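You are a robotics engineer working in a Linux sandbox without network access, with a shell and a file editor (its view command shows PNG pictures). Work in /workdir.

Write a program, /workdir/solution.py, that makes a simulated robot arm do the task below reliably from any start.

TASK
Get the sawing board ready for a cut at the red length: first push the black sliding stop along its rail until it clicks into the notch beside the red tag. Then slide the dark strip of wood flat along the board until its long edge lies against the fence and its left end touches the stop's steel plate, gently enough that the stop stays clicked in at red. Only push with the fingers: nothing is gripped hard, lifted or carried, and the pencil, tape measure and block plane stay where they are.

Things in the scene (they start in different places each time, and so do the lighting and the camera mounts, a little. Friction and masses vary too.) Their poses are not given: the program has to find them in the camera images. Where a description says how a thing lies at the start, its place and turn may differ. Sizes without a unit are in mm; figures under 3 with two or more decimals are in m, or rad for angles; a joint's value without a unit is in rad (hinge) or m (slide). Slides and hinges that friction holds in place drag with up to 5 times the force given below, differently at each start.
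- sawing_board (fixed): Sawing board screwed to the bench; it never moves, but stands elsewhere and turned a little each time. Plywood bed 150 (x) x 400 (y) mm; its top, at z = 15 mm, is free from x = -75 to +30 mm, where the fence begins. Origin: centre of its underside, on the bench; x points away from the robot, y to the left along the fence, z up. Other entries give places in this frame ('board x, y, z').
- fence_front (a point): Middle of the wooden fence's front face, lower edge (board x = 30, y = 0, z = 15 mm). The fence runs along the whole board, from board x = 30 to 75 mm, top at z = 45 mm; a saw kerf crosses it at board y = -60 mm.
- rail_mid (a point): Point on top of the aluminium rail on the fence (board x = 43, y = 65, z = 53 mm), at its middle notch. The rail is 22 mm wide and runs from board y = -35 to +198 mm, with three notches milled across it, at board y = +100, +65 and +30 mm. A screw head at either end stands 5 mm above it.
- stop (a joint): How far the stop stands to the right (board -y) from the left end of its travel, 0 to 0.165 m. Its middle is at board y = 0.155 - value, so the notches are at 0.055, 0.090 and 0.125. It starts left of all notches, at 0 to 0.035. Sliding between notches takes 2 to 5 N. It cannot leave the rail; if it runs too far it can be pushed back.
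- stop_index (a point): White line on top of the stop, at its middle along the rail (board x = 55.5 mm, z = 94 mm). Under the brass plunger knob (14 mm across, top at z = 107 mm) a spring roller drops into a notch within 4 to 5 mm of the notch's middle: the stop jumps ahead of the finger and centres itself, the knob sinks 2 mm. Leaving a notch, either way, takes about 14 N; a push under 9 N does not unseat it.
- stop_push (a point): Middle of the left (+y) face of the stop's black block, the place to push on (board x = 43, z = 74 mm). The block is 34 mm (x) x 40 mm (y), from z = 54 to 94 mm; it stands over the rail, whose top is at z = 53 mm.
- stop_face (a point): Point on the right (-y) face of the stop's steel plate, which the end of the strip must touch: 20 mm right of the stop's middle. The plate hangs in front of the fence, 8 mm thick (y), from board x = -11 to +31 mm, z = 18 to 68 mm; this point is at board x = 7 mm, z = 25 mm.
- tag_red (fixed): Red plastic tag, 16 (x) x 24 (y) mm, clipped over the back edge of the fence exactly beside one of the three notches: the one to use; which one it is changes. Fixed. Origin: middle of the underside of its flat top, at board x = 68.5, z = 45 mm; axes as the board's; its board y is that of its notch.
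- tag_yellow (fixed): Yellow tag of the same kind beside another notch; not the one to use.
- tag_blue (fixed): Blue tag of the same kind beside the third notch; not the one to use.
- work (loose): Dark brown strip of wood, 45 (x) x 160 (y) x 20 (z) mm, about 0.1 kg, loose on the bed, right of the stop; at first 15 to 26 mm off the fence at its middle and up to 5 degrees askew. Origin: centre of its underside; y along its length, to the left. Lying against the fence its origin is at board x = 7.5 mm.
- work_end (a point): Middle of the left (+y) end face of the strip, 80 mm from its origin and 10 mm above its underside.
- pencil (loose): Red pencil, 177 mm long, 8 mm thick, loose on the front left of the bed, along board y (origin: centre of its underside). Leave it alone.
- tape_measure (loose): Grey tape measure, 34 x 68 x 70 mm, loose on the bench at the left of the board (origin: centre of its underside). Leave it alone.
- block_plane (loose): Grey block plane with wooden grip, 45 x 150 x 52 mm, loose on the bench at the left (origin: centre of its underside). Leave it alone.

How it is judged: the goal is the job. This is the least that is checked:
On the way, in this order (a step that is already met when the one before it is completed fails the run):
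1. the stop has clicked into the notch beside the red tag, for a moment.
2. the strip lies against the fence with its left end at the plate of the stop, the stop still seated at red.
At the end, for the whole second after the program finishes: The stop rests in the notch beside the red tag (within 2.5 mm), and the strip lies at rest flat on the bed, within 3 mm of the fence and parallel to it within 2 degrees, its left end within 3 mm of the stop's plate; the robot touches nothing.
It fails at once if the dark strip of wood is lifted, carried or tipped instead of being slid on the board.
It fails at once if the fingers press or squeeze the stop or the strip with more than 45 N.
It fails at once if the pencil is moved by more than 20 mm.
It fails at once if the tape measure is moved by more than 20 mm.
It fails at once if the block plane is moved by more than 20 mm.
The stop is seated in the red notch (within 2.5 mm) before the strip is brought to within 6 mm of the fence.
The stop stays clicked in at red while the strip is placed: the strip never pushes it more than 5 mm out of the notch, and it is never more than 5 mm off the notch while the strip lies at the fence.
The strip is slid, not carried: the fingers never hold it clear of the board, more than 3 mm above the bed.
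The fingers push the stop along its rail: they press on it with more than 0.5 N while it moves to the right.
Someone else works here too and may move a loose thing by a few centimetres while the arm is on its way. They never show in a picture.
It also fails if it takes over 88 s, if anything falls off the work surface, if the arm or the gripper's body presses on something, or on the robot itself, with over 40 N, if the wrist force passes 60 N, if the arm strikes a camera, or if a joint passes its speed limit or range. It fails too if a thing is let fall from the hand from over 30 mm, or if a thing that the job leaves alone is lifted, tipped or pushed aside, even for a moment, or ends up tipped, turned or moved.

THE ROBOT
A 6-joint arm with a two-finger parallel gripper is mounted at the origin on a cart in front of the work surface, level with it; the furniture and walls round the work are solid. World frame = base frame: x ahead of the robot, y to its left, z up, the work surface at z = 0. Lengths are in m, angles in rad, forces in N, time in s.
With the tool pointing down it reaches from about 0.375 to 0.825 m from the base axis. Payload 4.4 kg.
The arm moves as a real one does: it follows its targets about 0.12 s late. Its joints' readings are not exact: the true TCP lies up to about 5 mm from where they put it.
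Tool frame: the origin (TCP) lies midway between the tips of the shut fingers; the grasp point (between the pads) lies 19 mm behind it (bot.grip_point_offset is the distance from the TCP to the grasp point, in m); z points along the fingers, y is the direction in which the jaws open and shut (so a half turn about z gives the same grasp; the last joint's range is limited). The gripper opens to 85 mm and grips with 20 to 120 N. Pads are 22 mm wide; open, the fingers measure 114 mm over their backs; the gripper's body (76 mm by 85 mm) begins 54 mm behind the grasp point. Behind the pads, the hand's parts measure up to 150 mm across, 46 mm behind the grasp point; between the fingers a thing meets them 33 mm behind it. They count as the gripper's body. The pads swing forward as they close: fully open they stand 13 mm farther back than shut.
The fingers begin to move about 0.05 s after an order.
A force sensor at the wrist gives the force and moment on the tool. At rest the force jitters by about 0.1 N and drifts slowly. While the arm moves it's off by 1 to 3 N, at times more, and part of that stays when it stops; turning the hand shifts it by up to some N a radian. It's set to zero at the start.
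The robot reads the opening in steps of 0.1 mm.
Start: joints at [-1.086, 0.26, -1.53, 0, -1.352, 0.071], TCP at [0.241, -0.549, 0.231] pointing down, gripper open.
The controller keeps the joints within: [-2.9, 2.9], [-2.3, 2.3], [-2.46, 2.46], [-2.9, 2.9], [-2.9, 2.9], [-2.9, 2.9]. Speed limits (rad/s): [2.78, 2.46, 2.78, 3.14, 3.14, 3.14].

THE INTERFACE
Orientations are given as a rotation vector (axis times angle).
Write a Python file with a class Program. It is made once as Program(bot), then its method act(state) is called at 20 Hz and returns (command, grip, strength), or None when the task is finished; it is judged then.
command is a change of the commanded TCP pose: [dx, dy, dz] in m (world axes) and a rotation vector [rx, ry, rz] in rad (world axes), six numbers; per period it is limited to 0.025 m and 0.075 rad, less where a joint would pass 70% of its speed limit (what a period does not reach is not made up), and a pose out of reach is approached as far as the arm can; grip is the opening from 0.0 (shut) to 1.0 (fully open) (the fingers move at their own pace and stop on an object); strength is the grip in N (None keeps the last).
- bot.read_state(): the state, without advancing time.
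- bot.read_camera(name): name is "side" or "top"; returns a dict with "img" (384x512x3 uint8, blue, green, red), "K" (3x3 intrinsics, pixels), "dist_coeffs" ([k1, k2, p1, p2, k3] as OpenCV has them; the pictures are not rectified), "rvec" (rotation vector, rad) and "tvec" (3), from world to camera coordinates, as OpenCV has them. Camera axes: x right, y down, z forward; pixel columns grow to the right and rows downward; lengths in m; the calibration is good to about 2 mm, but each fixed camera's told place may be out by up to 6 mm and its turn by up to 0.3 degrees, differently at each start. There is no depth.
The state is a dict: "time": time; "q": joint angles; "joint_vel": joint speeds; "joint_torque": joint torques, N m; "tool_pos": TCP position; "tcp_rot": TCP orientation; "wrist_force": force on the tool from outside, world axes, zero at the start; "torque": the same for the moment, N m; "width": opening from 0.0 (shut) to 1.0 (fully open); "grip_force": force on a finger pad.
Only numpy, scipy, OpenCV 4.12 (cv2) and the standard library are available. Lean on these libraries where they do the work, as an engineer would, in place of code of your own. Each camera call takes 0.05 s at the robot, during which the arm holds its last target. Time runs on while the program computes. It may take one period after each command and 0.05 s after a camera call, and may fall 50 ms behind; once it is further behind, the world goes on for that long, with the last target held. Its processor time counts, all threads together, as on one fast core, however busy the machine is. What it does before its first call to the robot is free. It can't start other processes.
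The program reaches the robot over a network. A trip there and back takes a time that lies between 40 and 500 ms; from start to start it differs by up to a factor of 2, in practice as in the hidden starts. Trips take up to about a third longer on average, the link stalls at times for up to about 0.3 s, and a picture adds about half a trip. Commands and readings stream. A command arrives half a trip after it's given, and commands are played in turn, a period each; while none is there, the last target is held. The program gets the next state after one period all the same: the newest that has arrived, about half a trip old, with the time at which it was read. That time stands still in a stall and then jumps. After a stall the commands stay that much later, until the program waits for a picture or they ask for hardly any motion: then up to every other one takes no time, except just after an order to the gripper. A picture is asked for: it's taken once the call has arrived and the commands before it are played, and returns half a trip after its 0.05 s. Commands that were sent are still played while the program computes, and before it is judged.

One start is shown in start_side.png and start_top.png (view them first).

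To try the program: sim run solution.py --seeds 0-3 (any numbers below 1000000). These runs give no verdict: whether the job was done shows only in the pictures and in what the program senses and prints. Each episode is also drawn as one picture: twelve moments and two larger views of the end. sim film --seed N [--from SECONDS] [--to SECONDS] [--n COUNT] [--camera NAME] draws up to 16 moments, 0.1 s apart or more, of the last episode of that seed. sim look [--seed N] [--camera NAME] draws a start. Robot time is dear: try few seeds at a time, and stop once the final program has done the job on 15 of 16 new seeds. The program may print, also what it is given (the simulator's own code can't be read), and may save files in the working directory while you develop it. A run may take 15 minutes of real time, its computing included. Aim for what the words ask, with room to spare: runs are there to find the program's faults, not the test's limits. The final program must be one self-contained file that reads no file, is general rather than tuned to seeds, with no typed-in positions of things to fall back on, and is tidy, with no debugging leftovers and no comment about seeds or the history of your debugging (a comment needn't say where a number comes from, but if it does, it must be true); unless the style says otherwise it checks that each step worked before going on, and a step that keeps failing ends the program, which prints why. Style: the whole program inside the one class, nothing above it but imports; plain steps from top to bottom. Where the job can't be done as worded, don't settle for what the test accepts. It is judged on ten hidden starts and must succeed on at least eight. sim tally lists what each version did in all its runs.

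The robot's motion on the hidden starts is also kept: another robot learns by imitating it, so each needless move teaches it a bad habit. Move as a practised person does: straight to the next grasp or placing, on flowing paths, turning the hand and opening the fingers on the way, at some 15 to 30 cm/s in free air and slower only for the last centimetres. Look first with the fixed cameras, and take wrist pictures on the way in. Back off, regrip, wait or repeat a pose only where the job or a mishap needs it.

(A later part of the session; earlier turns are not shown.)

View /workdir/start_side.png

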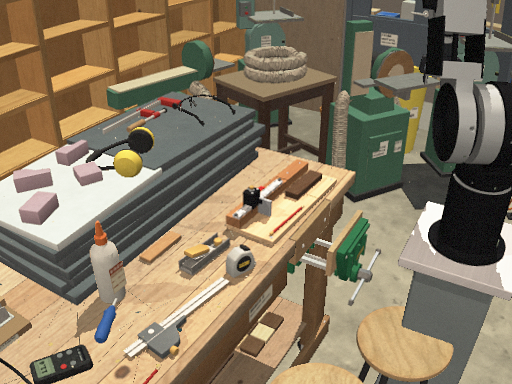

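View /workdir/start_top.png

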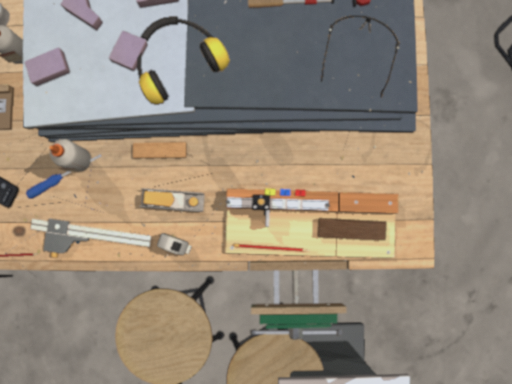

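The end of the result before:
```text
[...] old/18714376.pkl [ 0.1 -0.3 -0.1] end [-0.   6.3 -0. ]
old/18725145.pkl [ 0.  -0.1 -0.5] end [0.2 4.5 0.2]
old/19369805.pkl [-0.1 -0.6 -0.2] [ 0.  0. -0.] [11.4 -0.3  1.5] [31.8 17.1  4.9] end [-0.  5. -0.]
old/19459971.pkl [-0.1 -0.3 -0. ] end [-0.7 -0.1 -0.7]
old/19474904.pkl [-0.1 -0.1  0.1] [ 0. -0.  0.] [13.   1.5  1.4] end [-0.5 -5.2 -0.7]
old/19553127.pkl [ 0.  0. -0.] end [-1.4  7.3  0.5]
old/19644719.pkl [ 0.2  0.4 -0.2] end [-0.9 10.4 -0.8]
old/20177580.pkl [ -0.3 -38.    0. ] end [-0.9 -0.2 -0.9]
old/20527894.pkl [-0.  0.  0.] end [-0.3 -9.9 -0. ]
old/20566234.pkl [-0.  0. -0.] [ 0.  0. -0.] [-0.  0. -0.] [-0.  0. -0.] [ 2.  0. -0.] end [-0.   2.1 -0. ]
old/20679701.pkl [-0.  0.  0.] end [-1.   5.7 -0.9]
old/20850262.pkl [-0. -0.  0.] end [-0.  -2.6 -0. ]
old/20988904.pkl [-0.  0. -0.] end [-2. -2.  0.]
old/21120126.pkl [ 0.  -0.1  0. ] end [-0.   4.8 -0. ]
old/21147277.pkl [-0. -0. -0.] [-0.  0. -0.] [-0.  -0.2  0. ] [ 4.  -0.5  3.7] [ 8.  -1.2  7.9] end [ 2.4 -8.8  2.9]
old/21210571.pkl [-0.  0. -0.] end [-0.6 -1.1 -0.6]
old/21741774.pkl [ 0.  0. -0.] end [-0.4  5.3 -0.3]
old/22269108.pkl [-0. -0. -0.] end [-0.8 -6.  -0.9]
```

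```bash
cd /workdir; cp solution.py dev/keep.py; for v in 0.15 0.3; do sed "s/keepdims=True), 0.08)/keepdims=True), $v)/; s/if score < 0.3:/self.sc=score\n        if score < 0.1:/" dev/keep.py > solution.py; echo == $v; sed "s/'end',(/'sc %.2f'%P.sc,'end',(/" dev/st.py > dev/st2.py; python3 dev/st2.py; done; cp dev/keep.py solution.py
```

```text
== 0.15
[ 0.  0. -0.] [0.2 0.2 0.1] [-0.2 -0.6 -0.7] [1.3 1.9 0.5]
old/17677784.pkl [-0.  0. -0.] sc 0.55 end [-0.   3.1 -0. ]
old/18383515.pkl [ -2.  -25.8  -1.1] sc 0.62 end [-0.7 -8.6 -0.8]
old/18714376.pkl [ 0.  -0.1 -0. ] sc 0.71 end [-0.3 -1.  -0.3]
old/18725145.pkl [ 0.2 -0.2 -0.5] sc 0.71 end [0.2 4.5 0.2]
old/19369805.pkl [-0.  -0.9 -0. ] [ 0.  0. -0.] [11.4 -0.9  1.7] [31.8 17.1  5.1] sc 0.66 end [-0.  -1.7 -0. ]
old/19459971.pkl [-0.  -0.2  0. ] sc 0.62 end [-0.8 -1.1 -0.7]
old/19474904.pkl [-0.1 -0.1  0. ] [-0.   1.8  0. ] [13.   1.5  1.4] sc 0.70 end [-0.7 -1.  -0.7]
old/19553127.pkl [-0.  0.  0.] sc 0.61 end [-2.   7.2  0. ]
old/19644719.pkl [-0.  -0.2 -0.8] sc 0.63 end [-0.  -7.7 -0. ]
old/20177580.pkl [ -0.2 -37.4  -0.1] sc 0.61 end [-0.9 -0.8 -0.8]
old/20527894.pkl [-0. -0.  0.] sc 0.55 end [-0.3  6.4 -0. ]
old/20566234.pkl [ 0.  0. -0.] [ 0.  0. -0.] [0. 0. 0.] [-0. -0.  0.] [2. 0. 0.] sc 0.47 end [-1.5  2.2 -0.4]
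old/20679701.pkl [-0.  0.  0.] sc 0.66 end [-1.  -1.8 -0.9]
old/20850262.pkl [-0.  0.  0.] sc 0.64 end [-0.6 -2.9 -0.7]
old/20988904.pkl [ 0. -0. -0.] sc 0.70 end [-2. -2. -0.]
old/21120126.pkl [-0.  -0.1  0. ] sc 0.51 end [-0.   4.8 -0. ]
old/21147277.pkl [ 0. -0.  0.] [-0.  0. -0.] [-0.  -0.1  0. ] [ 4.  -1.7  3.7] [ 7.9 -1.3  7.9] sc 0.53 end [ 2.2 -8.7  2.9]
old/21210571.pkl [-0.  0. -0.] sc 0.64 end [-1.2 -1.2 -0.8]
old/21741774.pkl [ 0.  0. -0.] sc 0.79 end [-1.8  5.3 -0. ]
old/22269108.pkl [-0. -0.  0.] sc 0.66 end [-0.9 -6.  -0.9]
== 0.3
[ 0. -0. -0.] [0.2 0.3 0.1] [-0.4 -1.  -0.7] [1.3 1.9 0.6]
old/17677784.pkl [ 0. -0.  0.] sc 0.37 end [0.  3.1 0. ]
old/18383515.pkl [ -2.  -25.7  -1.1] sc 0.43 end [-0.8 -8.6 -0.8]
old/18714376.pkl [-0.   0.1 -0.1] sc 0.54 end [-1.8 -1.  -0. ]
old/18725145.pkl [ 0.2 -1.4 -0.6] sc 0.51 end [0.  4.5 0. ]
old/19369805.pkl [-0.2 -1.4 -0. ] [-0.  0. -0.] [11.4 -1.2  1.7] [31.9 17.1  5.2] sc 0.45 end [-0. -2. -0.]
old/19459971.pkl [-0.  -0.2 -0. ] sc 0.43 end [-1.6 -1.6 -0. ]
old/19474904.pkl [-0.1 -0.2  0. ] [-0.   1.9  0. ] [12.9  1.2  1.4] sc 0.52 end [-0.8 -1.1 -0.7]
old/19553127.pkl [ 0.   0.1 -0. ] sc 0.43 end [-2.   7.2  0. ]
old/19644719.pkl [ 0.3  0.  -0.5] sc 0.44 end [-0.  -7.7  0. ]
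old/20177580.pkl [ -0.1 -36.8  -0.2] sc 0.44 end [-1.3 -1.9 -0. ]
old/20527894.pkl [0.  0.  0.1] sc 0.42 end [-2.   6.4  0. ]
old/20566234.pkl [ 0.  0. -0.] [ 0. -0.  0.] [ 0.  0. -0.] [-0. -0.  0.] [ 2. -0.  0.] sc 0.36 end [-1.6  2.1 -0.3]
old/20679701.pkl [0. 0. 0.] sc 0.49 end [-1.8 -2.  -0. ]
old/20850262.pkl [-0. -0.  0.] sc 0.46 end [-1.3 -3.  -0. ]
old/20988904.pkl [-0.   0.1 -0. ] sc 0.54 end [-2. -2.  0.]
old/21120126.pkl [ 0. -0.  0.] sc 0.37 end [ 0.   4.8 -0. ]
old/21147277.pkl [-0.  0.  0.] [-0. -0.  0.] [-0. -0.  0.] [ 4.1 -2.4  3.8] [ 8.1 -1.3  7.8] sc 0.38 end [ 2.  -8.9  2.9]
old/21210571.pkl [-0. -0.  0.] sc 0.45 end [-2.  -1.1 -0. ]
old/21741774.pkl [ 0. -0. -0.] sc 0.58 end [-1.8  5.2 -0. ]
old/22269108.pkl [ 0. -0.  0.] sc 0.48 end [-0.9 -2.1 -0.8]
```

```bash
cd /workdir; sed -i 's/keepdims=True), 0.08)/keepdims=True), 0.25)/; s/if score < 0.3:/if score < 0.2:/; s/plate_gap < 0.007/plate_gap < 0.008/' solution.py
sed "s/        if score < 0.2:/        self.sc=score\n        if score < 0.2:/; s/        if score < 0.45:/        self.sb=score\n        if score < 0.45:/" solution.py > dev/sc.py
python3 - <<'E'
import sys; sys.path[:0]=['dev','.']
from p0 import *
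import sc
P=sc.Program(None); c0=pickle.load(open('data/g20527894.pkl','rb'))['top']; S=[]
for f in sorted(glob.glob('looks/*.png')):
    c=dict(c0,img=cv2.imread(f)); P.board=P.find_board(c)[0]; P.find_strip(c); P.find_stop(c); S.append((P.sb,P.sc))
print(np.min(S,0)*100)
E
sim run solution.py --seeds 2000-2007
```

```text
[65.7 44.8]
seed 2000: ran (19.64 s)
  peaks (forces smoothed over 0.04 s; joint_speed as a share of its limit): {'wrist_N': 20.43, 'joint_speed': 0.23}
  printed:
    Done: the stop is in at red and the strip lies against fence and plate.
seed 2001: ran (19.39 s)
  peaks (forces smoothed over 0.04 s; joint_speed as a share of its limit): {'wrist_N': 24.64, 'joint_speed': 0.23}
  printed:
    Done: the stop is in at red and the strip lies against fence and plate.
seed 2002: ran (18.72 s)
  peaks (forces smoothed over 0.04 s; joint_speed as a share of its limit): {'wrist_N': 16.46, 'joint_speed': 0.24}
  printed:
    Done: the stop is in at red and the strip lies against fence and plate.
seed 2003: ran (20.89 s)
  peaks (forces smoothed over 0.04 s; joint_speed as a share of its limit): {'wrist_N': 20.9, 'joint_speed': 0.26}
  printed:
    Done: the stop is in at red and the strip lies against fence and plate.
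seed 2004: ran (18.95 s)
  peaks (forces smoothed over 0.04 s; joint_speed as a share of its limit): {'wrist_N': 23.05, 'joint_speed': 0.25}
  printed:
    Done: the stop is in at red and the strip lies against fence and plate.
seed 2005: ran (19.37 s)
  peaks (forces smoothed over 0.04 s; joint_speed as a share of its limit): {'wrist_N': 19.88, 'joint_speed': 0.23}
  printed:
    Done: the stop is in at red and the strip lies against fence and plate.
seed 2006: ran (17.78 s)
  peaks (forces smoothed over 0.04 s; joint_speed as a share of its limit): {'wrist_N': 15.42, 'joint_speed': 0.23}
  printed:
    Done: the stop is in at red and the strip lies against fence and plate.
seed 2007: ran (18.32 s)
  peaks (forces smoothed over 0.04 s; joint_speed as a share of its limit): {'wrist_N': 15.71, 'joint_speed': 0.23}
  printed:
    Done: the stop is in at red and the strip lies against fence and plate.
seed 2000 drawn, picture: /workdir/pics/film_43_2000.png
seed 2001 drawn, picture: /workdir/pics/film_43_2001.png
seed 2002 drawn, picture: /workdir/pics/film_43_2002.png
seed 2003 drawn, picture: /workdir/pics/film_43_2003.png
seed 2004 drawn, picture: /workdir/pics/film_43_2004.png
seed 2005 drawn, picture: /workdir/pics/film_43_2005.png
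seed 2006 drawn, picture: /workdir/pics/film_43_2006.png
seed 2007 drawn, picture: /workdir/pics/film_43_2007.png
8 run
```

```bash
cd /workdir; sim run solution.py --seeds 2008-2015 | grep -v -e drawn -e printed; sim tally
for s in $(seq 2000 2015); do p=$(sim film --seed $s --from 0 --to 7 --n 2 --camera top | awk '{print $2}'); cp $p dev/first_$s.png; done
python3 - <<'E'
import cv2,glob,numpy as np
T=[]
for s in range(2000,2016):
    e=cv2.imread(glob.glob('pics/film_*_%d.png'%s)[0])[675:,:600]; a=cv2.imread('dev/first_%d.png'%s)[:,:600]
    T.append(cv2.putText(cv2.resize(np.hstack([a[175:315,150:500],e[175:315,150:500]]),None,fx=1.42,fy=1.42,interpolation=cv2.INTER_CUBIC),str(s),(5,18),0,.6,(255,255,255),2))
cv2.imwrite('dev/a.png',np.vstack([np.hstack(T[i:i+2]) for i in range(0,16,2)]))
E
```

View /workdir/dev/a.png

```text
seed 2008: ran (19.17 s)
  peaks (forces smoothed over 0.04 s; joint_speed as a share of its limit): {'wrist_N': 23.6, 'joint_speed': 0.23}
    Done: the stop is in at red and the strip lies against fence and plate.
seed 2009: ran (20.49 s)
  peaks (forces smoothed over 0.04 s; joint_speed as a share of its limit): {'wrist_N': 22.98, 'joint_speed': 0.25}
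    Done: the stop is in at red and the strip lies against fence and plate.
seed 2010: ran (21.27 s)
  peaks (forces smoothed over 0.04 s; joint_speed as a share of its limit): {'wrist_N': 23.35, 'joint_speed': 0.25}
    Done: the stop is in at red and the strip lies against fence and plate.
seed 2011: ran (19.54 s)
  peaks (forces smoothed over 0.04 s; joint_speed as a share of its limit): {'wrist_N': 25.22, 'joint_speed': 0.23}
    Done: the stop is in at red and the strip lies against fence and plate.
seed 2012: ran (28.8 s)
  peaks (forces smoothed over 0.04 s; joint_speed as a share of its limit): {'wrist_N': 21.67, 'joint_speed': 0.25}
    Done: the stop is in at red and the strip lies against fence and plate.
seed 2013: ran (18.73 s)
  peaks (forces smoothed over 0.04 s; joint_speed as a share of its limit): {'wrist_N': 21.06, 'joint_speed': 0.23}
    Done: the stop is in at red and the strip lies against fence and plate.
seed 2014: ran (18.61 s)
  peaks (forces smoothed over 0.04 s; joint_speed as a share of its limit): {'wrist_N': 22.78, 'joint_speed': 0.24}
    Done: the stop is in at red and the strip lies against fence and plate.
seed 2015: ran (18.08 s)
  peaks (forces smoothed over 0.04 s; joint_speed as a share of its limit): {'wrist_N': 21.65, 'joint_speed': 0.26}
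    Done: the stop is in at red and the strip lies against fence and plate.
8 run
version 1, dev/grab.py: 2 runs, on seeds 0-1; peak wrist force 0 N, highest fall 0 mm, largest shift of a thing to be left alone 0 mm
version 2, dev/grab.py: 13 runs, on seeds 0-11; peak wrist force 0 N, highest fall 0 mm, largest shift of a thing to be left alone 0 mm
version 3, dev/exp.py: 2 runs, on seeds 0-1; peak wrist force 30 N, highest fall 0 mm, largest shift of a thing to be left alone 0 mm
version 4, dev/wrap.py: 4 runs, on seeds 2-5; peak wrist force 22 N, highest fall 0 mm, largest shift of a thing to be left alone 0 mm
version 5, dev/wrap.py: 6 runs, on seeds 6-11; peak wrist force 26 N, highest fall 0 mm, largest shift of a thing to be left alone 0 mm
version 6, dev/wrap.py: 6 runs, on seeds 122-127; peak wrist force 26 N, highest fall 0 mm, largest shift of a thing to be left alone 0 mm
version 7, dev/fault.py: 2 runs, on seeds 130-131; peak wrist force 31 N, highest fall 0 mm, largest shift of a thing to be left alone 0 mm
version 8, solution.py as it stands: 16 runs, on seeds 2000-2015; peak wrist force 25 N, highest fall 0 mm, largest shift of a thing to be left alone 0 mm
```

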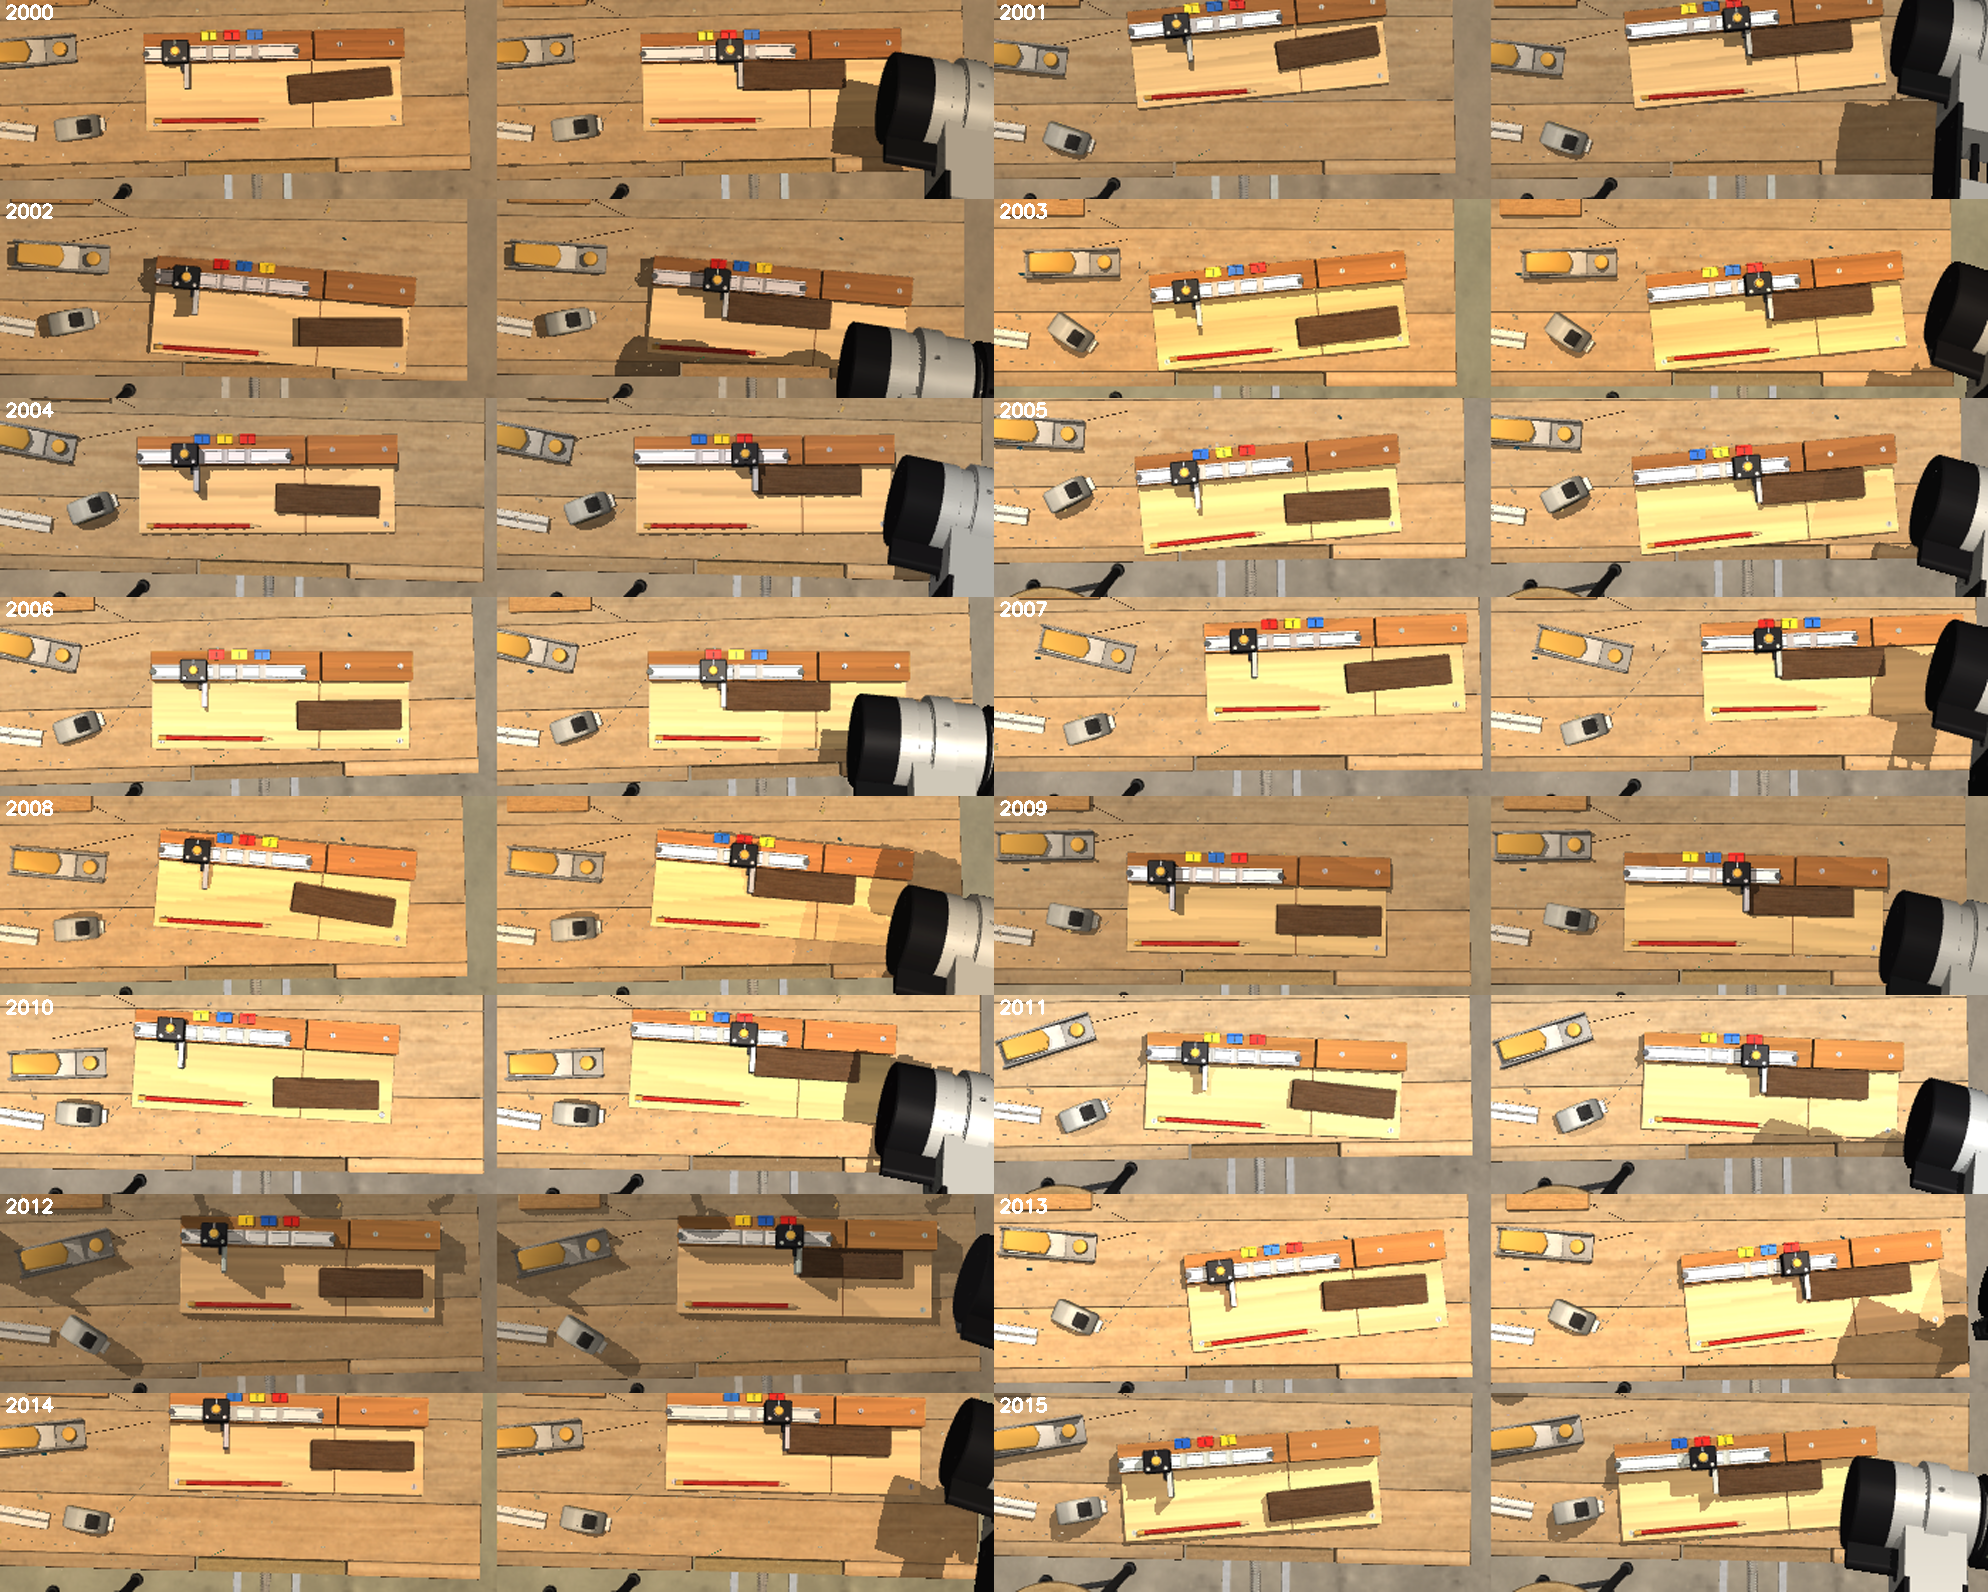

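```bash
cd /workdir; sim run dev/wrap.py --seeds 2012-2012 | grep -v -e printed; python3 dev/ends.py logs/*.pkl; python3 - <<'E'
import sys,pickle; sys.path[:0]=['dev','.']
from p0 import *
import solution
P=solution.Program(None); T=[]
d=pickle.load(open(glob.glob('logs/*.pkl')[0],'rb')); P.board=d['board']
for p in d['pics']:
    c=p[2]; im=view(c,P.board,0.035,xr=(.1,-.1),yr=(.15,-.25),s=0.0005); s=P.find_strip(c)
    Q=P.moved(s,[[.0225,.08,0],[.0225,-.08,0],[-.0225,-.08,0],[-.0225,.08,0]])
    cv2.polylines(im,[(np.c_[.15-Q[:,1],.1-Q[:,0]]/.0005).astype(np.int32)],True,(0,255,0),1); T.append(im)
T+=[T[0]*0]
cv2.imwrite('dev/a.png',np.vstack([np.hstack(T[:2]),np.hstack(T[2:4])]))
E
```

View /workdir/dev/a.png

```text
seed 2012: ran (28.8 s)
  peaks (forces smoothed over 0.04 s; joint_speed as a share of its limit): {'wrist_N': 21.67, 'joint_speed': 0.25}
    Done: the stop is in at red and the strip lies against fence and plate.
    21443044 red=30.0@0.0 stop=149.4@0.0 touch=3.5@5.3 strip=[-22.5 -96.5  -0. ]@7.9 fence=3.4@13.3 slide=1.5@16.4 strip=[  7.5 -78.1  -0.1]@18.4 stop=31.1@18.4 fence=3.5@22.5 slide=1.4@25.3 strip=[  7.5 -68.   -0.1]@27.2 stop=31.1@27.2
seed 2012 drawn, picture: /workdir/pics/film_52_2012.png
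1 run
21443044 moved [ 0.2 -0.  -0.3] stop 1.1 fit [-0.  -0.9  0. ] gap L/R [-0.  1.] | fence 12.7 plate 4.5 Fz -1.7 10.0 | zmin 10.0 leave 2.6
```

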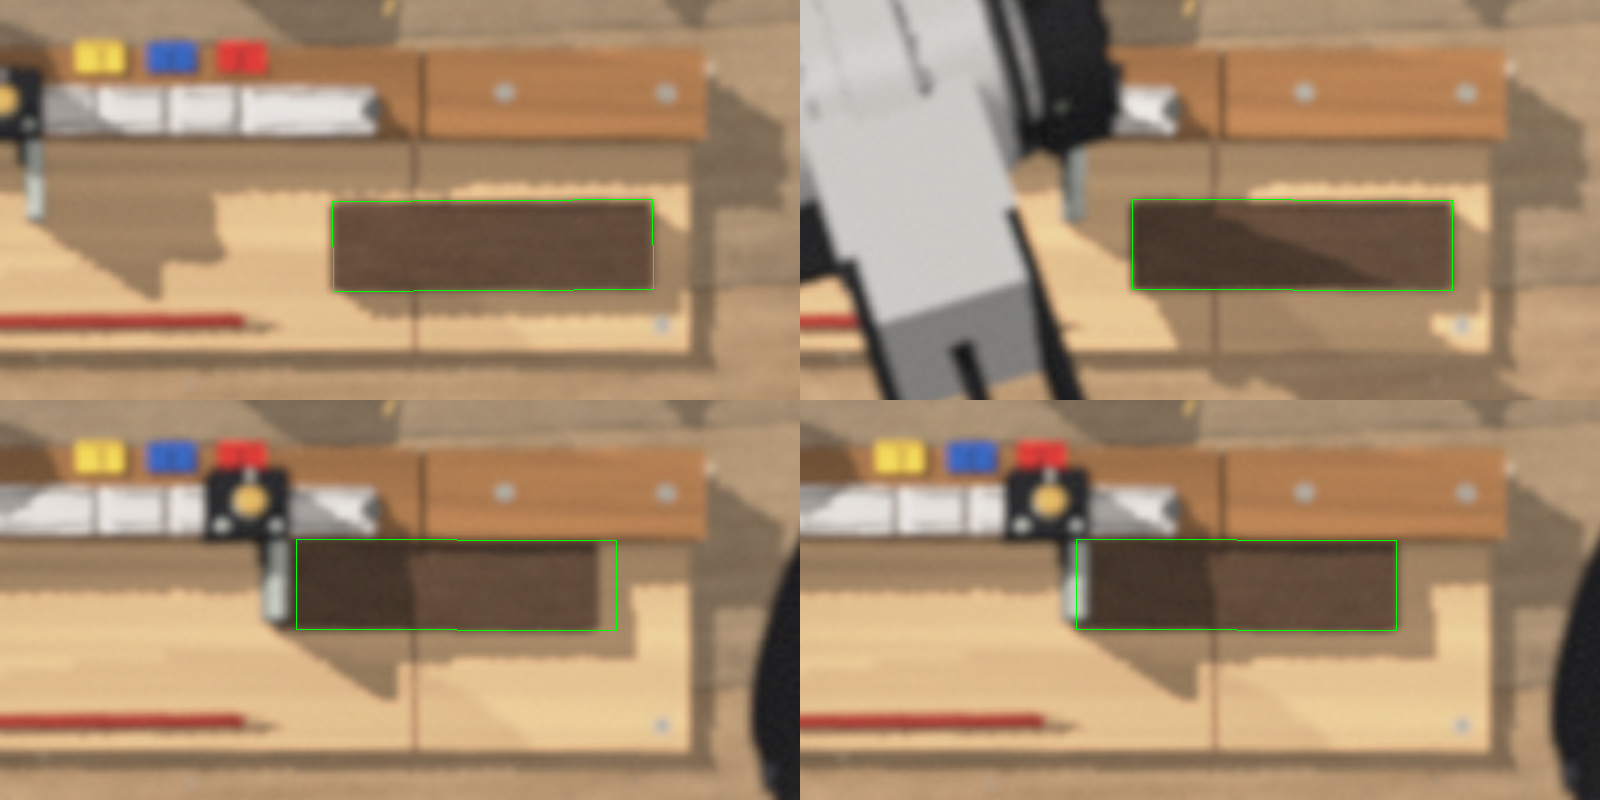

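```bash
cd /workdir; python3 - <<'E'
s=open('solution.py').read()
a="check; the picture, in which shadows blur the strip's ends, is the coarse one."
assert a in s
s=s.replace(a,"check; the picture, in which shadows and the plate disguise the ends, is the coarse one.").replace("plate_gap < 0.008","plate_gap < 0.015")
open('solution.py','w').write(s)
E
sed -n 1,175p solution.py; sim run solution.py --seeds 3000-3007 | grep -v -e drawn -e printed
```

```text
import cv2
import numpy as np
from scipy.interpolate import BSpline
from scipy.ndimage import gaussian_filter1d, map_coordinates, uniform_filter1d
from scipy.optimize import least_squares, minimize
from scipy.spatial.transform import Rotation


class Program:
    """Clicks the stop in at red, then slides the strip to the fence and up to the stop.

    Places are in the board's frame, in m; a pose is (x, y, turn). The top camera places
    the board to about a centimetre, and touch takes out the rest of the error.
    """

    PERIOD = 0.05
    TRIES = 3
    NOTCHES = np.array([0.100, 0.065, 0.030])
    RAIL_X, FENCE_X, PLATE_TIP_X = 0.043, 0.030, -0.011
    HALF_BOARD, HALF_STOP, HALF_WIDTH, HALF_LENGTH = 0.200, 0.020, 0.0225, 0.080

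    # The stop is pushed with the back of the shut fingers, the TCP this far from its middle.
    STOP_Z = 0.072
    STOP_REACH = HALF_STOP + 0.012

    # The strip is pushed with the open hand turned a little round its near right corner: the
    # left finger meets the middle of the long edge and the right finger meets the end.
    # The reaches run from the strip's centre to the TCP.
    STRIP_Z = 0.0115
    STRIP_YAW = np.radians(10)
    EDGE_REACH = HALF_WIDTH + 0.0065
    END_REACH = HALF_LENGTH - 0.040

    def __init__(self, bot):
        self.bot = bot
        self.grip = 1.0
        self.speed = 0.0
        self.shift = 0.0  # the arm's y less the camera's y, for the same place
        self.steps = self.job()

    def act(self, state):
        self.state = state
        try:
            return next(self.steps), self.grip, 40.0
        except StopIteration:
            return None
        except RuntimeError as reason:
            print("Gave up:", reason)
            return None

    # ---- The job ----

    def job(self):
        # 1. Find the board, the red notch and the stop.
        cam = self.bot.read_camera("top")
        self.board, red = self.find_board(cam)
        stop = self.find_stop(cam)
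        self.target = self.tool()
        across = Rotation.from_rotvec(self.state["tcp_rot"]).apply([1, 0, 0])
        self.yaw = np.arctan2(across[1], across[0]) - self.board[2]

        # 2. Push the stop until it clicks in. If no click is felt, look where it stands.
        for _ in range(self.TRIES):
            side = np.sign(stop - red)
            yield from self.reach_stop(stop, side)
            if (yield from self.click_stop(stop, red, side)):
                break
            yield from self.withdraw(side, -self.HALF_BOARD)
            stop = self.find_stop(self.bot.read_camera("top"))
            if abs(stop - red) < 0.002:
                break
        else:
            raise RuntimeError("the stop does not click in at red")

        # 3. Slide the strip to the fence and the plate, from where it lies now. Touch is the fine
        #    check; the picture, in which shadows and the plate disguise the ends, is the coarse one.
        home = np.array([self.FENCE_X - self.HALF_WIDTH, red - self.HALF_STOP - self.HALF_LENGTH, 0.0])
        strip = self.find_strip(self.bot.read_camera("top"))
        for _ in range(self.TRIES):
            if strip[1] > home[1] + 0.003 and strip[0] + self.HALF_WIDTH < self.PLATE_TIP_X:
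                raise RuntimeError("the stop's plate stands between the strip and the fence")
            strip[1] = min(strip[1], home[1])  # it cannot reach into the plate
            yield from self.reach_strip(strip, side)
            felt = yield from self.slide_strip(home)
            yield from self.withdraw(-1, home[1] - self.HALF_LENGTH if felt else -self.HALF_BOARD)
            cam = self.bot.read_camera("top")
            strip = self.find_strip(cam)
            if abs(self.find_stop(cam) - red) > 0.0025:
                raise RuntimeError("the stop has left the red notch")
            fence_gap, plate_gap, askew = home - strip
            if felt and fence_gap < 0.002 and plate_gap < 0.015 and abs(askew) < np.radians(2):
                print("Done: the stop is in at red and the strip lies against fence and plate.")
                return
        raise RuntimeError("the strip does not come to lie against fence and plate")

    def reach_stop(self, stop, side):
        """Shut the fingers and bring them down beside the stop: left of it for side +1, right for -1."""
        x, y, z = self.RAIL_X, stop + self.shift + side * (self.STOP_REACH + 0.016), self.STOP_Z
        corners = [(x - 0.03, y - 0.15, 0.17), (x, y + side * 0.012, 0.16), (x, y + side * 0.01, z + 0.012), (x, y, z)]
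        yield from self.glide(corners, yaw=0.0, grip=0.0, end_speed=0.02)

    def click_stop(self, stop, red, side):
        """Push the stop to the red notch; return whether it jumped ahead of the fingers there."""
        face = stop + side * self.STOP_REACH
        touch = yield from self.feel(1, -side, face + self.shift, doubt=0.016, creep=0.02, lead=0.011, press=2.5)
        if touch is None:
            return False
        self.shift = touch - face
        seat = touch + red - stop
        while True:
            to_go, push = side * (self.tool()[1] - seat), side * (self.force()[1] - self.free_force[1])
            if to_go < 0.0045 and push < 2.5:
                self.speed = 0.0
                return True
            if to_go < -0.003 or push > 38:
                self.speed = 0.0
                return False
            run = max(side * (self.target[1] - seat) - 0.002, 0)
            self.speed = min(0.05, self.speed + 0.01, 0.002 + run / 0.2)
            yield self.step_to(self.target - [0, side * self.speed * self.PERIOD, 0])

    def reach_strip(self, strip, side):
        """Open the hand on the way and land it just clear of the strip's near right corner."""
        askew = abs(strip[2])
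        x = strip[0] - self.EDGE_REACH - 0.017 - 0.02 * askew
        y = strip[1] + self.shift - self.END_REACH - 0.007 - self.HALF_WIDTH * askew
        here, z = self.target, self.STRIP_Z
        corners = [(x - 0.022, y, 0.055), (x - 0.011, y, z + 0.005), (x, y, z)]
        if here[0] > 0:  # still beside the stop: go round the front of it
            corners[:0] = [here + [0, side * 0.012, 0.004], here + [-0.06, side * 0.018, 0.025], (x - 0.015, here[1] - 0.04, 0.09)]
        yield from self.glide(corners, yaw=self.STRIP_YAW, grip=1.0, grip_from=0.3, end_speed=0.03)

    def slide_strip(self, home):
        """Push the strip to the fence, then along it to the plate; return whether both were felt."""
        fence = yield from self.feel(0, 1, home[0] - self.EDGE_REACH, doubt=0.010, creep=0.008, lead=0.0035, press=2.5)
        if fence is None:
            return False
        # The left finger eases off; the right one leans towards the fence to keep the strip on it.
        self.speed = 0.0
        yield self.step_to([fence - 0.003, *self.target[1:]])
        plate = yield from self.feel(1, 1, home[1] + self.shift - self.END_REACH,
                                     doubt=0.0012, creep=0.002, lead=0.0011, press=1.3, lean=0.015)
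        if plate is None:
            return False
        yield self.step_to([self.target[0], plate - 0.002, self.target[2]])
        return True

    def withdraw(self, side, in_sight):
        """Leave to this side, then go up and right until the top camera sees the board as far as y = in_sight."""
        self.speed = 0.0
        here = self.target
        yield from self.glide([here + [-0.002, side * 0.01, 0], here + [-0.01, side * 0.015, 0.05],
                               (-0.05, here[1] - 0.02, here[2] + 0.08), (-0.07, in_sight - 0.11, 0.11)])

    # ---- Moving and feeling ----

    def feel(self, axis, sign, expected, doubt, creep, lead, press, lean=0.0):
        """Advance along an axis until the force rises by `press`; return where, or None if not as expected.

        From `doubt` before the expected place the hand only creeps, and its target stays within
        `lead` of where it was last read, which bounds the force however late the readings are.
        """
        way = sign * np.eye(3)[axis] + [lean, 0, 0]
        near = sign * expected - doubt
        forces, places = [], []
        while True:
            forces.append(self.force())
            places.append(sign * self.tool()[axis])
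            self.free_force = np.median(forces[-20:], axis=0)
            rise = sign * (self.free_force - forces[-1])[axis]
            if rise > (press if places[-1] > near else 6.0):
                touch = (places[-1] + places[-2]) / 2
                return sign * touch if touch > near - 0.006 else None
            if places[-1] > near + 2 * doubt + 0.006:
                return None
seed 3000: ran (18.18 s)
  peaks (forces smoothed over 0.04 s; joint_speed as a share of its limit): {'wrist_N': 18.97, 'joint_speed': 0.23}
    Done: the stop is in at red and the strip lies against fence and plate.
seed 3001: ran (18.67 s)
  peaks (forces smoothed over 0.04 s; joint_speed as a share of its limit): {'wrist_N': 19.02, 'joint_speed': 0.24}
    Done: the stop is in at red and the strip lies against fence and plate.
seed 3002: ran (18.87 s)
  peaks (forces smoothed over 0.04 s; joint_speed as a share of its limit): {'wrist_N': 22.5, 'joint_speed': 0.24}
    Done: the stop is in at red and the strip lies against fence and plate.
seed 3003: ran (18.77 s)
  peaks (forces smoothed over 0.04 s; joint_speed as a share of its limit): {'wrist_N': 24.95, 'joint_speed': 0.24}
    Done: the stop is in at red and the strip lies against fence and plate.
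seed 3004: ran (17.75 s)
  peaks (forces smoothed over 0.04 s; joint_speed as a share of its limit): {'wrist_N': 19.93, 'joint_speed': 0.23}
    Done: the stop is in at red and the strip lies against fence and plate.
seed 3005: ran (18.0 s)
  peaks (forces smoothed over 0.04 s; joint_speed as a share of its limit): {'wrist_N': 19.08, 'joint_speed': 0.22}
    Done: the stop is in at red and the strip lies against fence and plate.
seed 3006: ran (19.38 s)
  peaks (forces smoothed over 0.04 s; joint_speed as a share of its limit): {'wrist_N': 21.14, 'joint_speed': 0.24}
    Done: the stop is in at red and the strip lies against fence and plate.
seed 3007: ran (18.97 s)
  peaks (forces smoothed over 0.04 s; joint_speed as a share of its limit): {'wrist_N': 22.7, 'joint_speed': 0.25}
    Done: the stop is in at red and the strip lies against fence and plate.
8 run
```

```bash
cd /workdir; sim run solution.py --seeds 3008-3015 | grep -v -e drawn -e printed; sim tally | tail -3
for s in $(seq 3000 3015); do p=$(sim film --seed $s --from 0 --to 7 --n 2 --camera top | awk '{print $2}'); cp $p dev/first_$s.png; done
python3 - <<'E'
import cv2,glob,numpy as np
T=[]
for s in range(3000,3016):
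    e=cv2.imread(glob.glob('pics/film_*_%d.png'%s)[0])[675:,:600]; a=cv2.imread('dev/first_%d.png'%s)[:,:600]
    T.append(cv2.putText(cv2.resize(np.hstack([a[165:315,150:500],e[165:315,150:500]]),None,fx=1.42,fy=1.42,interpolation=cv2.INTER_CUBIC),str(s),(5,18),0,.6,(255,255,255),2))
cv2.imwrite('dev/a.png',np.vstack([np.hstack(T[i:i+2]) for i in range(0,16,2)]))
E
```

View /workdir/dev/a.png

```text
seed 3008: ran (17.94 s)
  peaks (forces smoothed over 0.04 s; joint_speed as a share of its limit): {'wrist_N': 22.01, 'joint_speed': 0.24}
    Done: the stop is in at red and the strip lies against fence and plate.
seed 3009: ran (19.06 s)
  peaks (forces smoothed over 0.04 s; joint_speed as a share of its limit): {'wrist_N': 21.04, 'joint_speed': 0.24}
    Done: the stop is in at red and the strip lies against fence and plate.
seed 3010: ran (20.14 s)
  peaks (forces smoothed over 0.04 s; joint_speed as a share of its limit): {'wrist_N': 27.16, 'joint_speed': 0.24}
    Done: the stop is in at red and the strip lies against fence and plate.
seed 3011: ran (19.41 s)
  peaks (forces smoothed over 0.04 s; joint_speed as a share of its limit): {'wrist_N': 22.59, 'joint_speed': 0.23}
    Done: the stop is in at red and the strip lies against fence and plate.
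seed 3012: ran (18.91 s)
  peaks (forces smoothed over 0.04 s; joint_speed as a share of its limit): {'wrist_N': 22.6, 'joint_speed': 0.25}
    Done: the stop is in at red and the strip lies against fence and plate.
seed 3013: ran (18.72 s)
  peaks (forces smoothed over 0.04 s; joint_speed as a share of its limit): {'wrist_N': 22.71, 'joint_speed': 0.23}
    Done: the stop is in at red and the strip lies against fence and plate.
seed 3014: ran (19.01 s)
  peaks (forces smoothed over 0.04 s; joint_speed as a share of its limit): {'wrist_N': 23.86, 'joint_speed': 0.24}
    Done: the stop is in at red and the strip lies against fence and plate.
seed 3015: ran (19.89 s)
  peaks (forces smoothed over 0.04 s; joint_speed as a share of its limit): {'wrist_N': 23.56, 'joint_speed': 0.23}
    Done: the stop is in at red and the strip lies against fence and plate.
8 run
version 7, dev/fault.py: 2 runs, on seeds 130-131; peak wrist force 31 N, highest fall 0 mm, largest shift of a thing to be left alone 0 mm
version 8, solution.py: 16 runs, on seeds 2000-2015; peak wrist force 25 N, highest fall 0 mm, largest shift of a thing to be left alone 0 mm
version 9, solution.py as it stands: 16 runs, on seeds 3000-3015; peak wrist force 27 N, highest fall 0 mm, largest shift of a thing to be left alone 0 mm
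```

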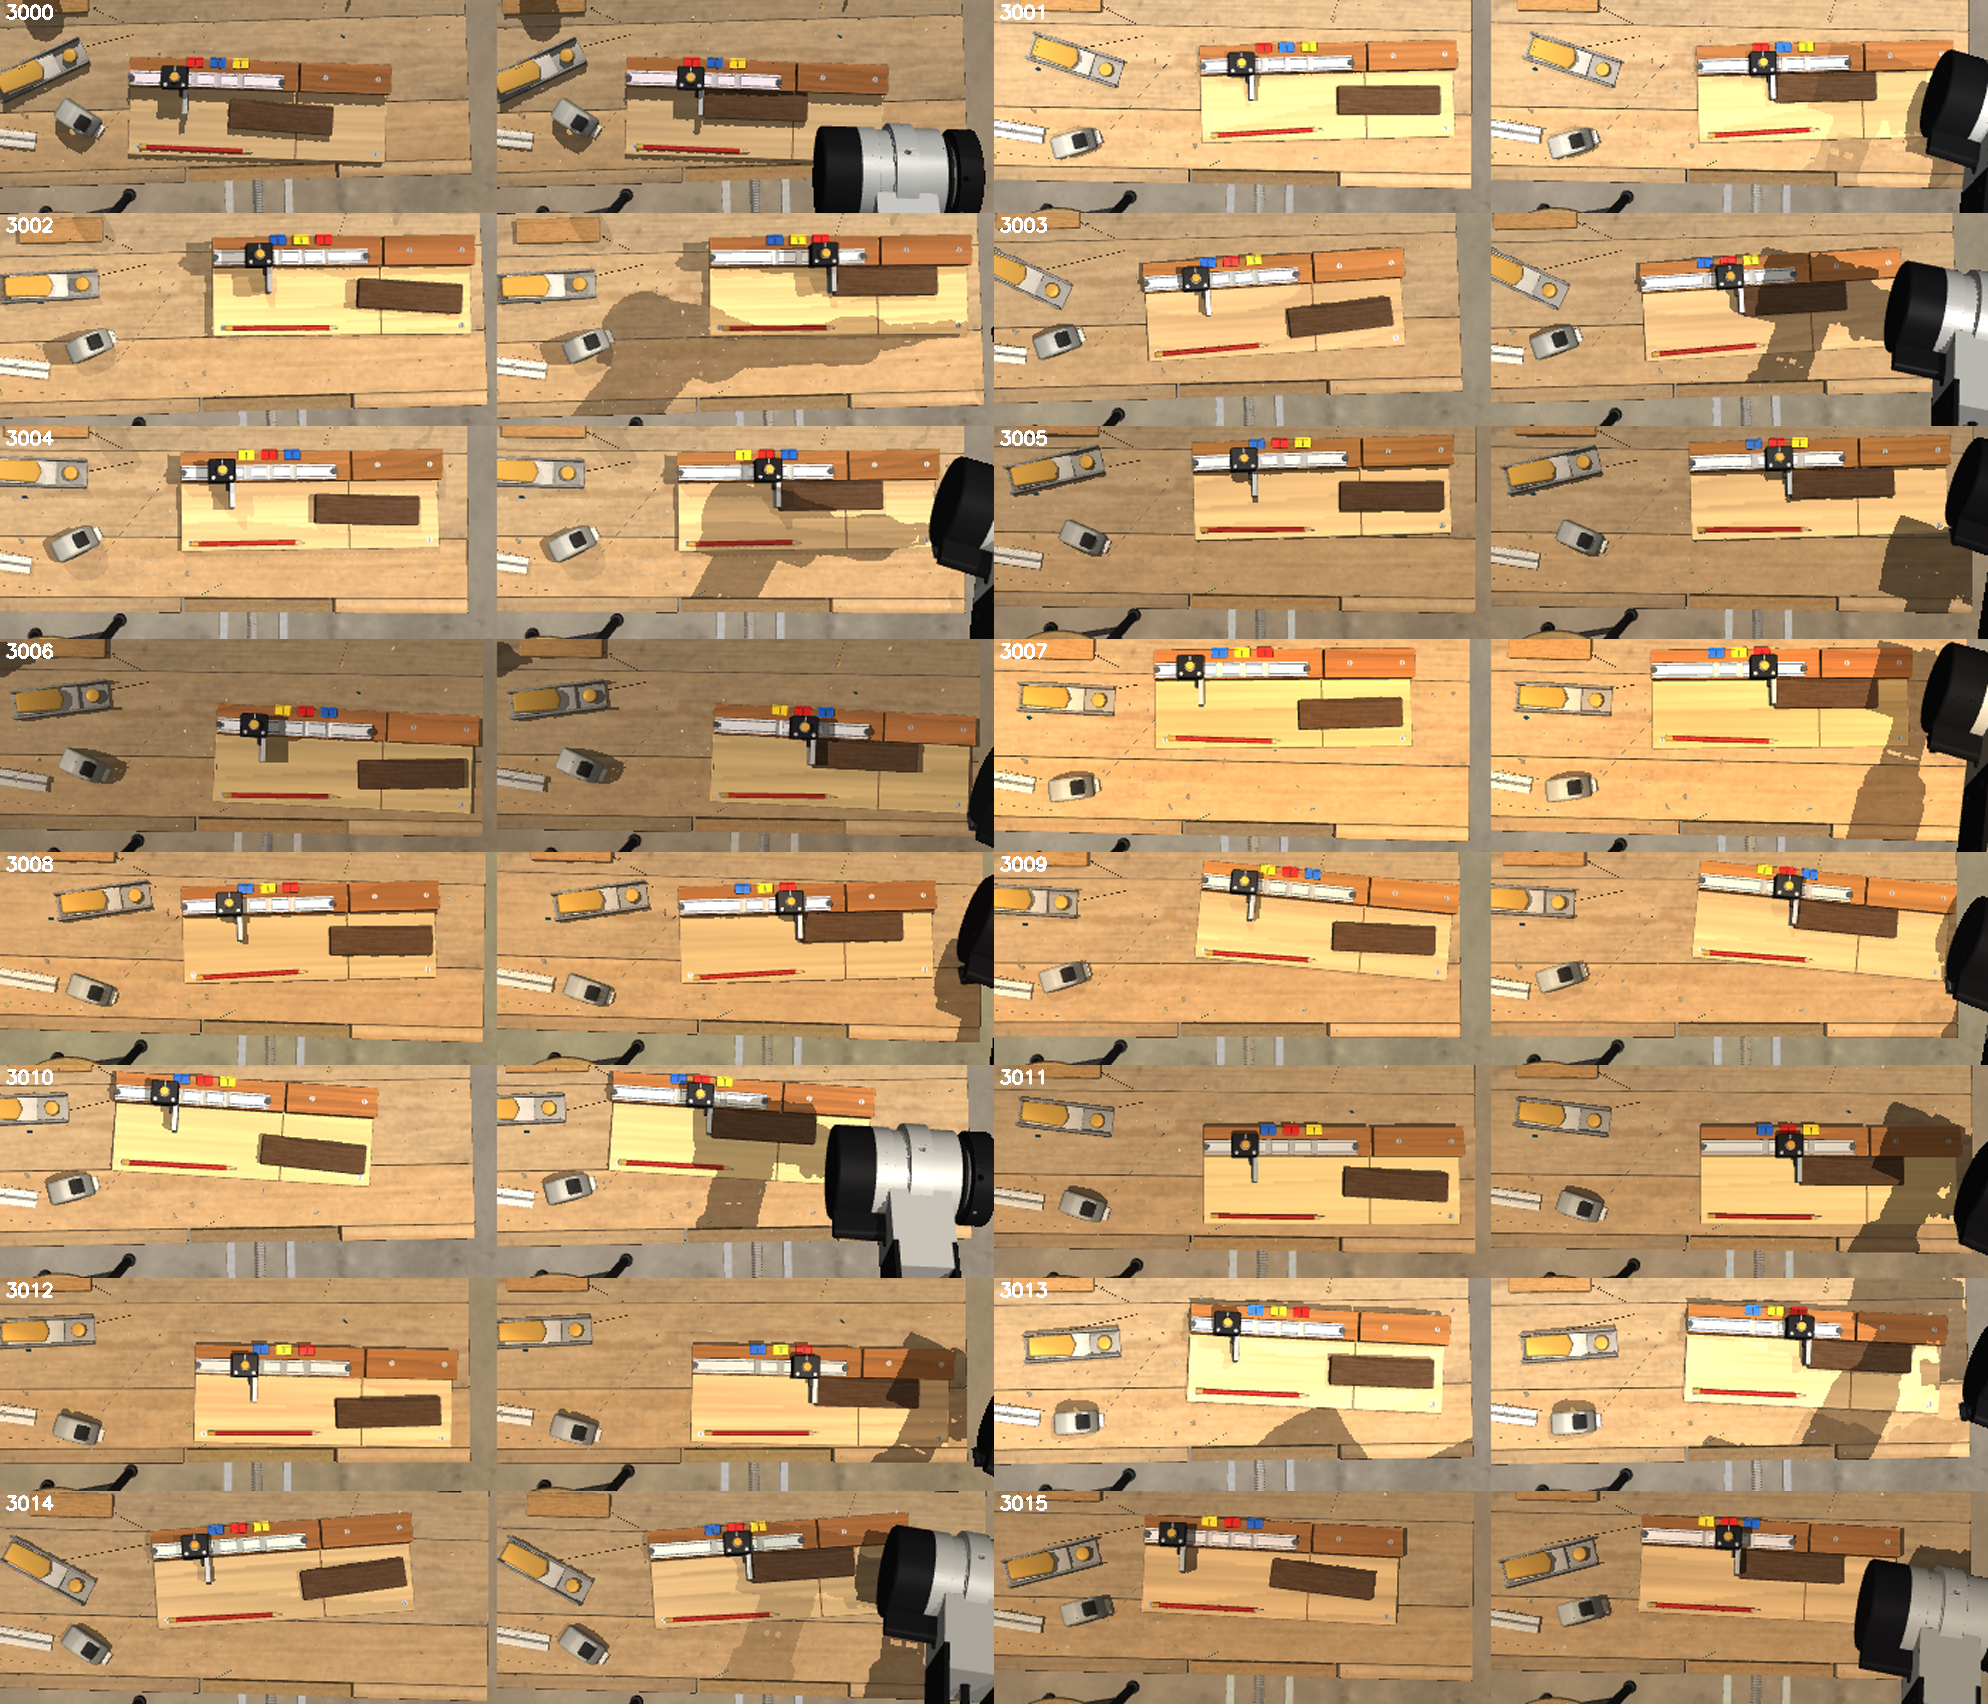

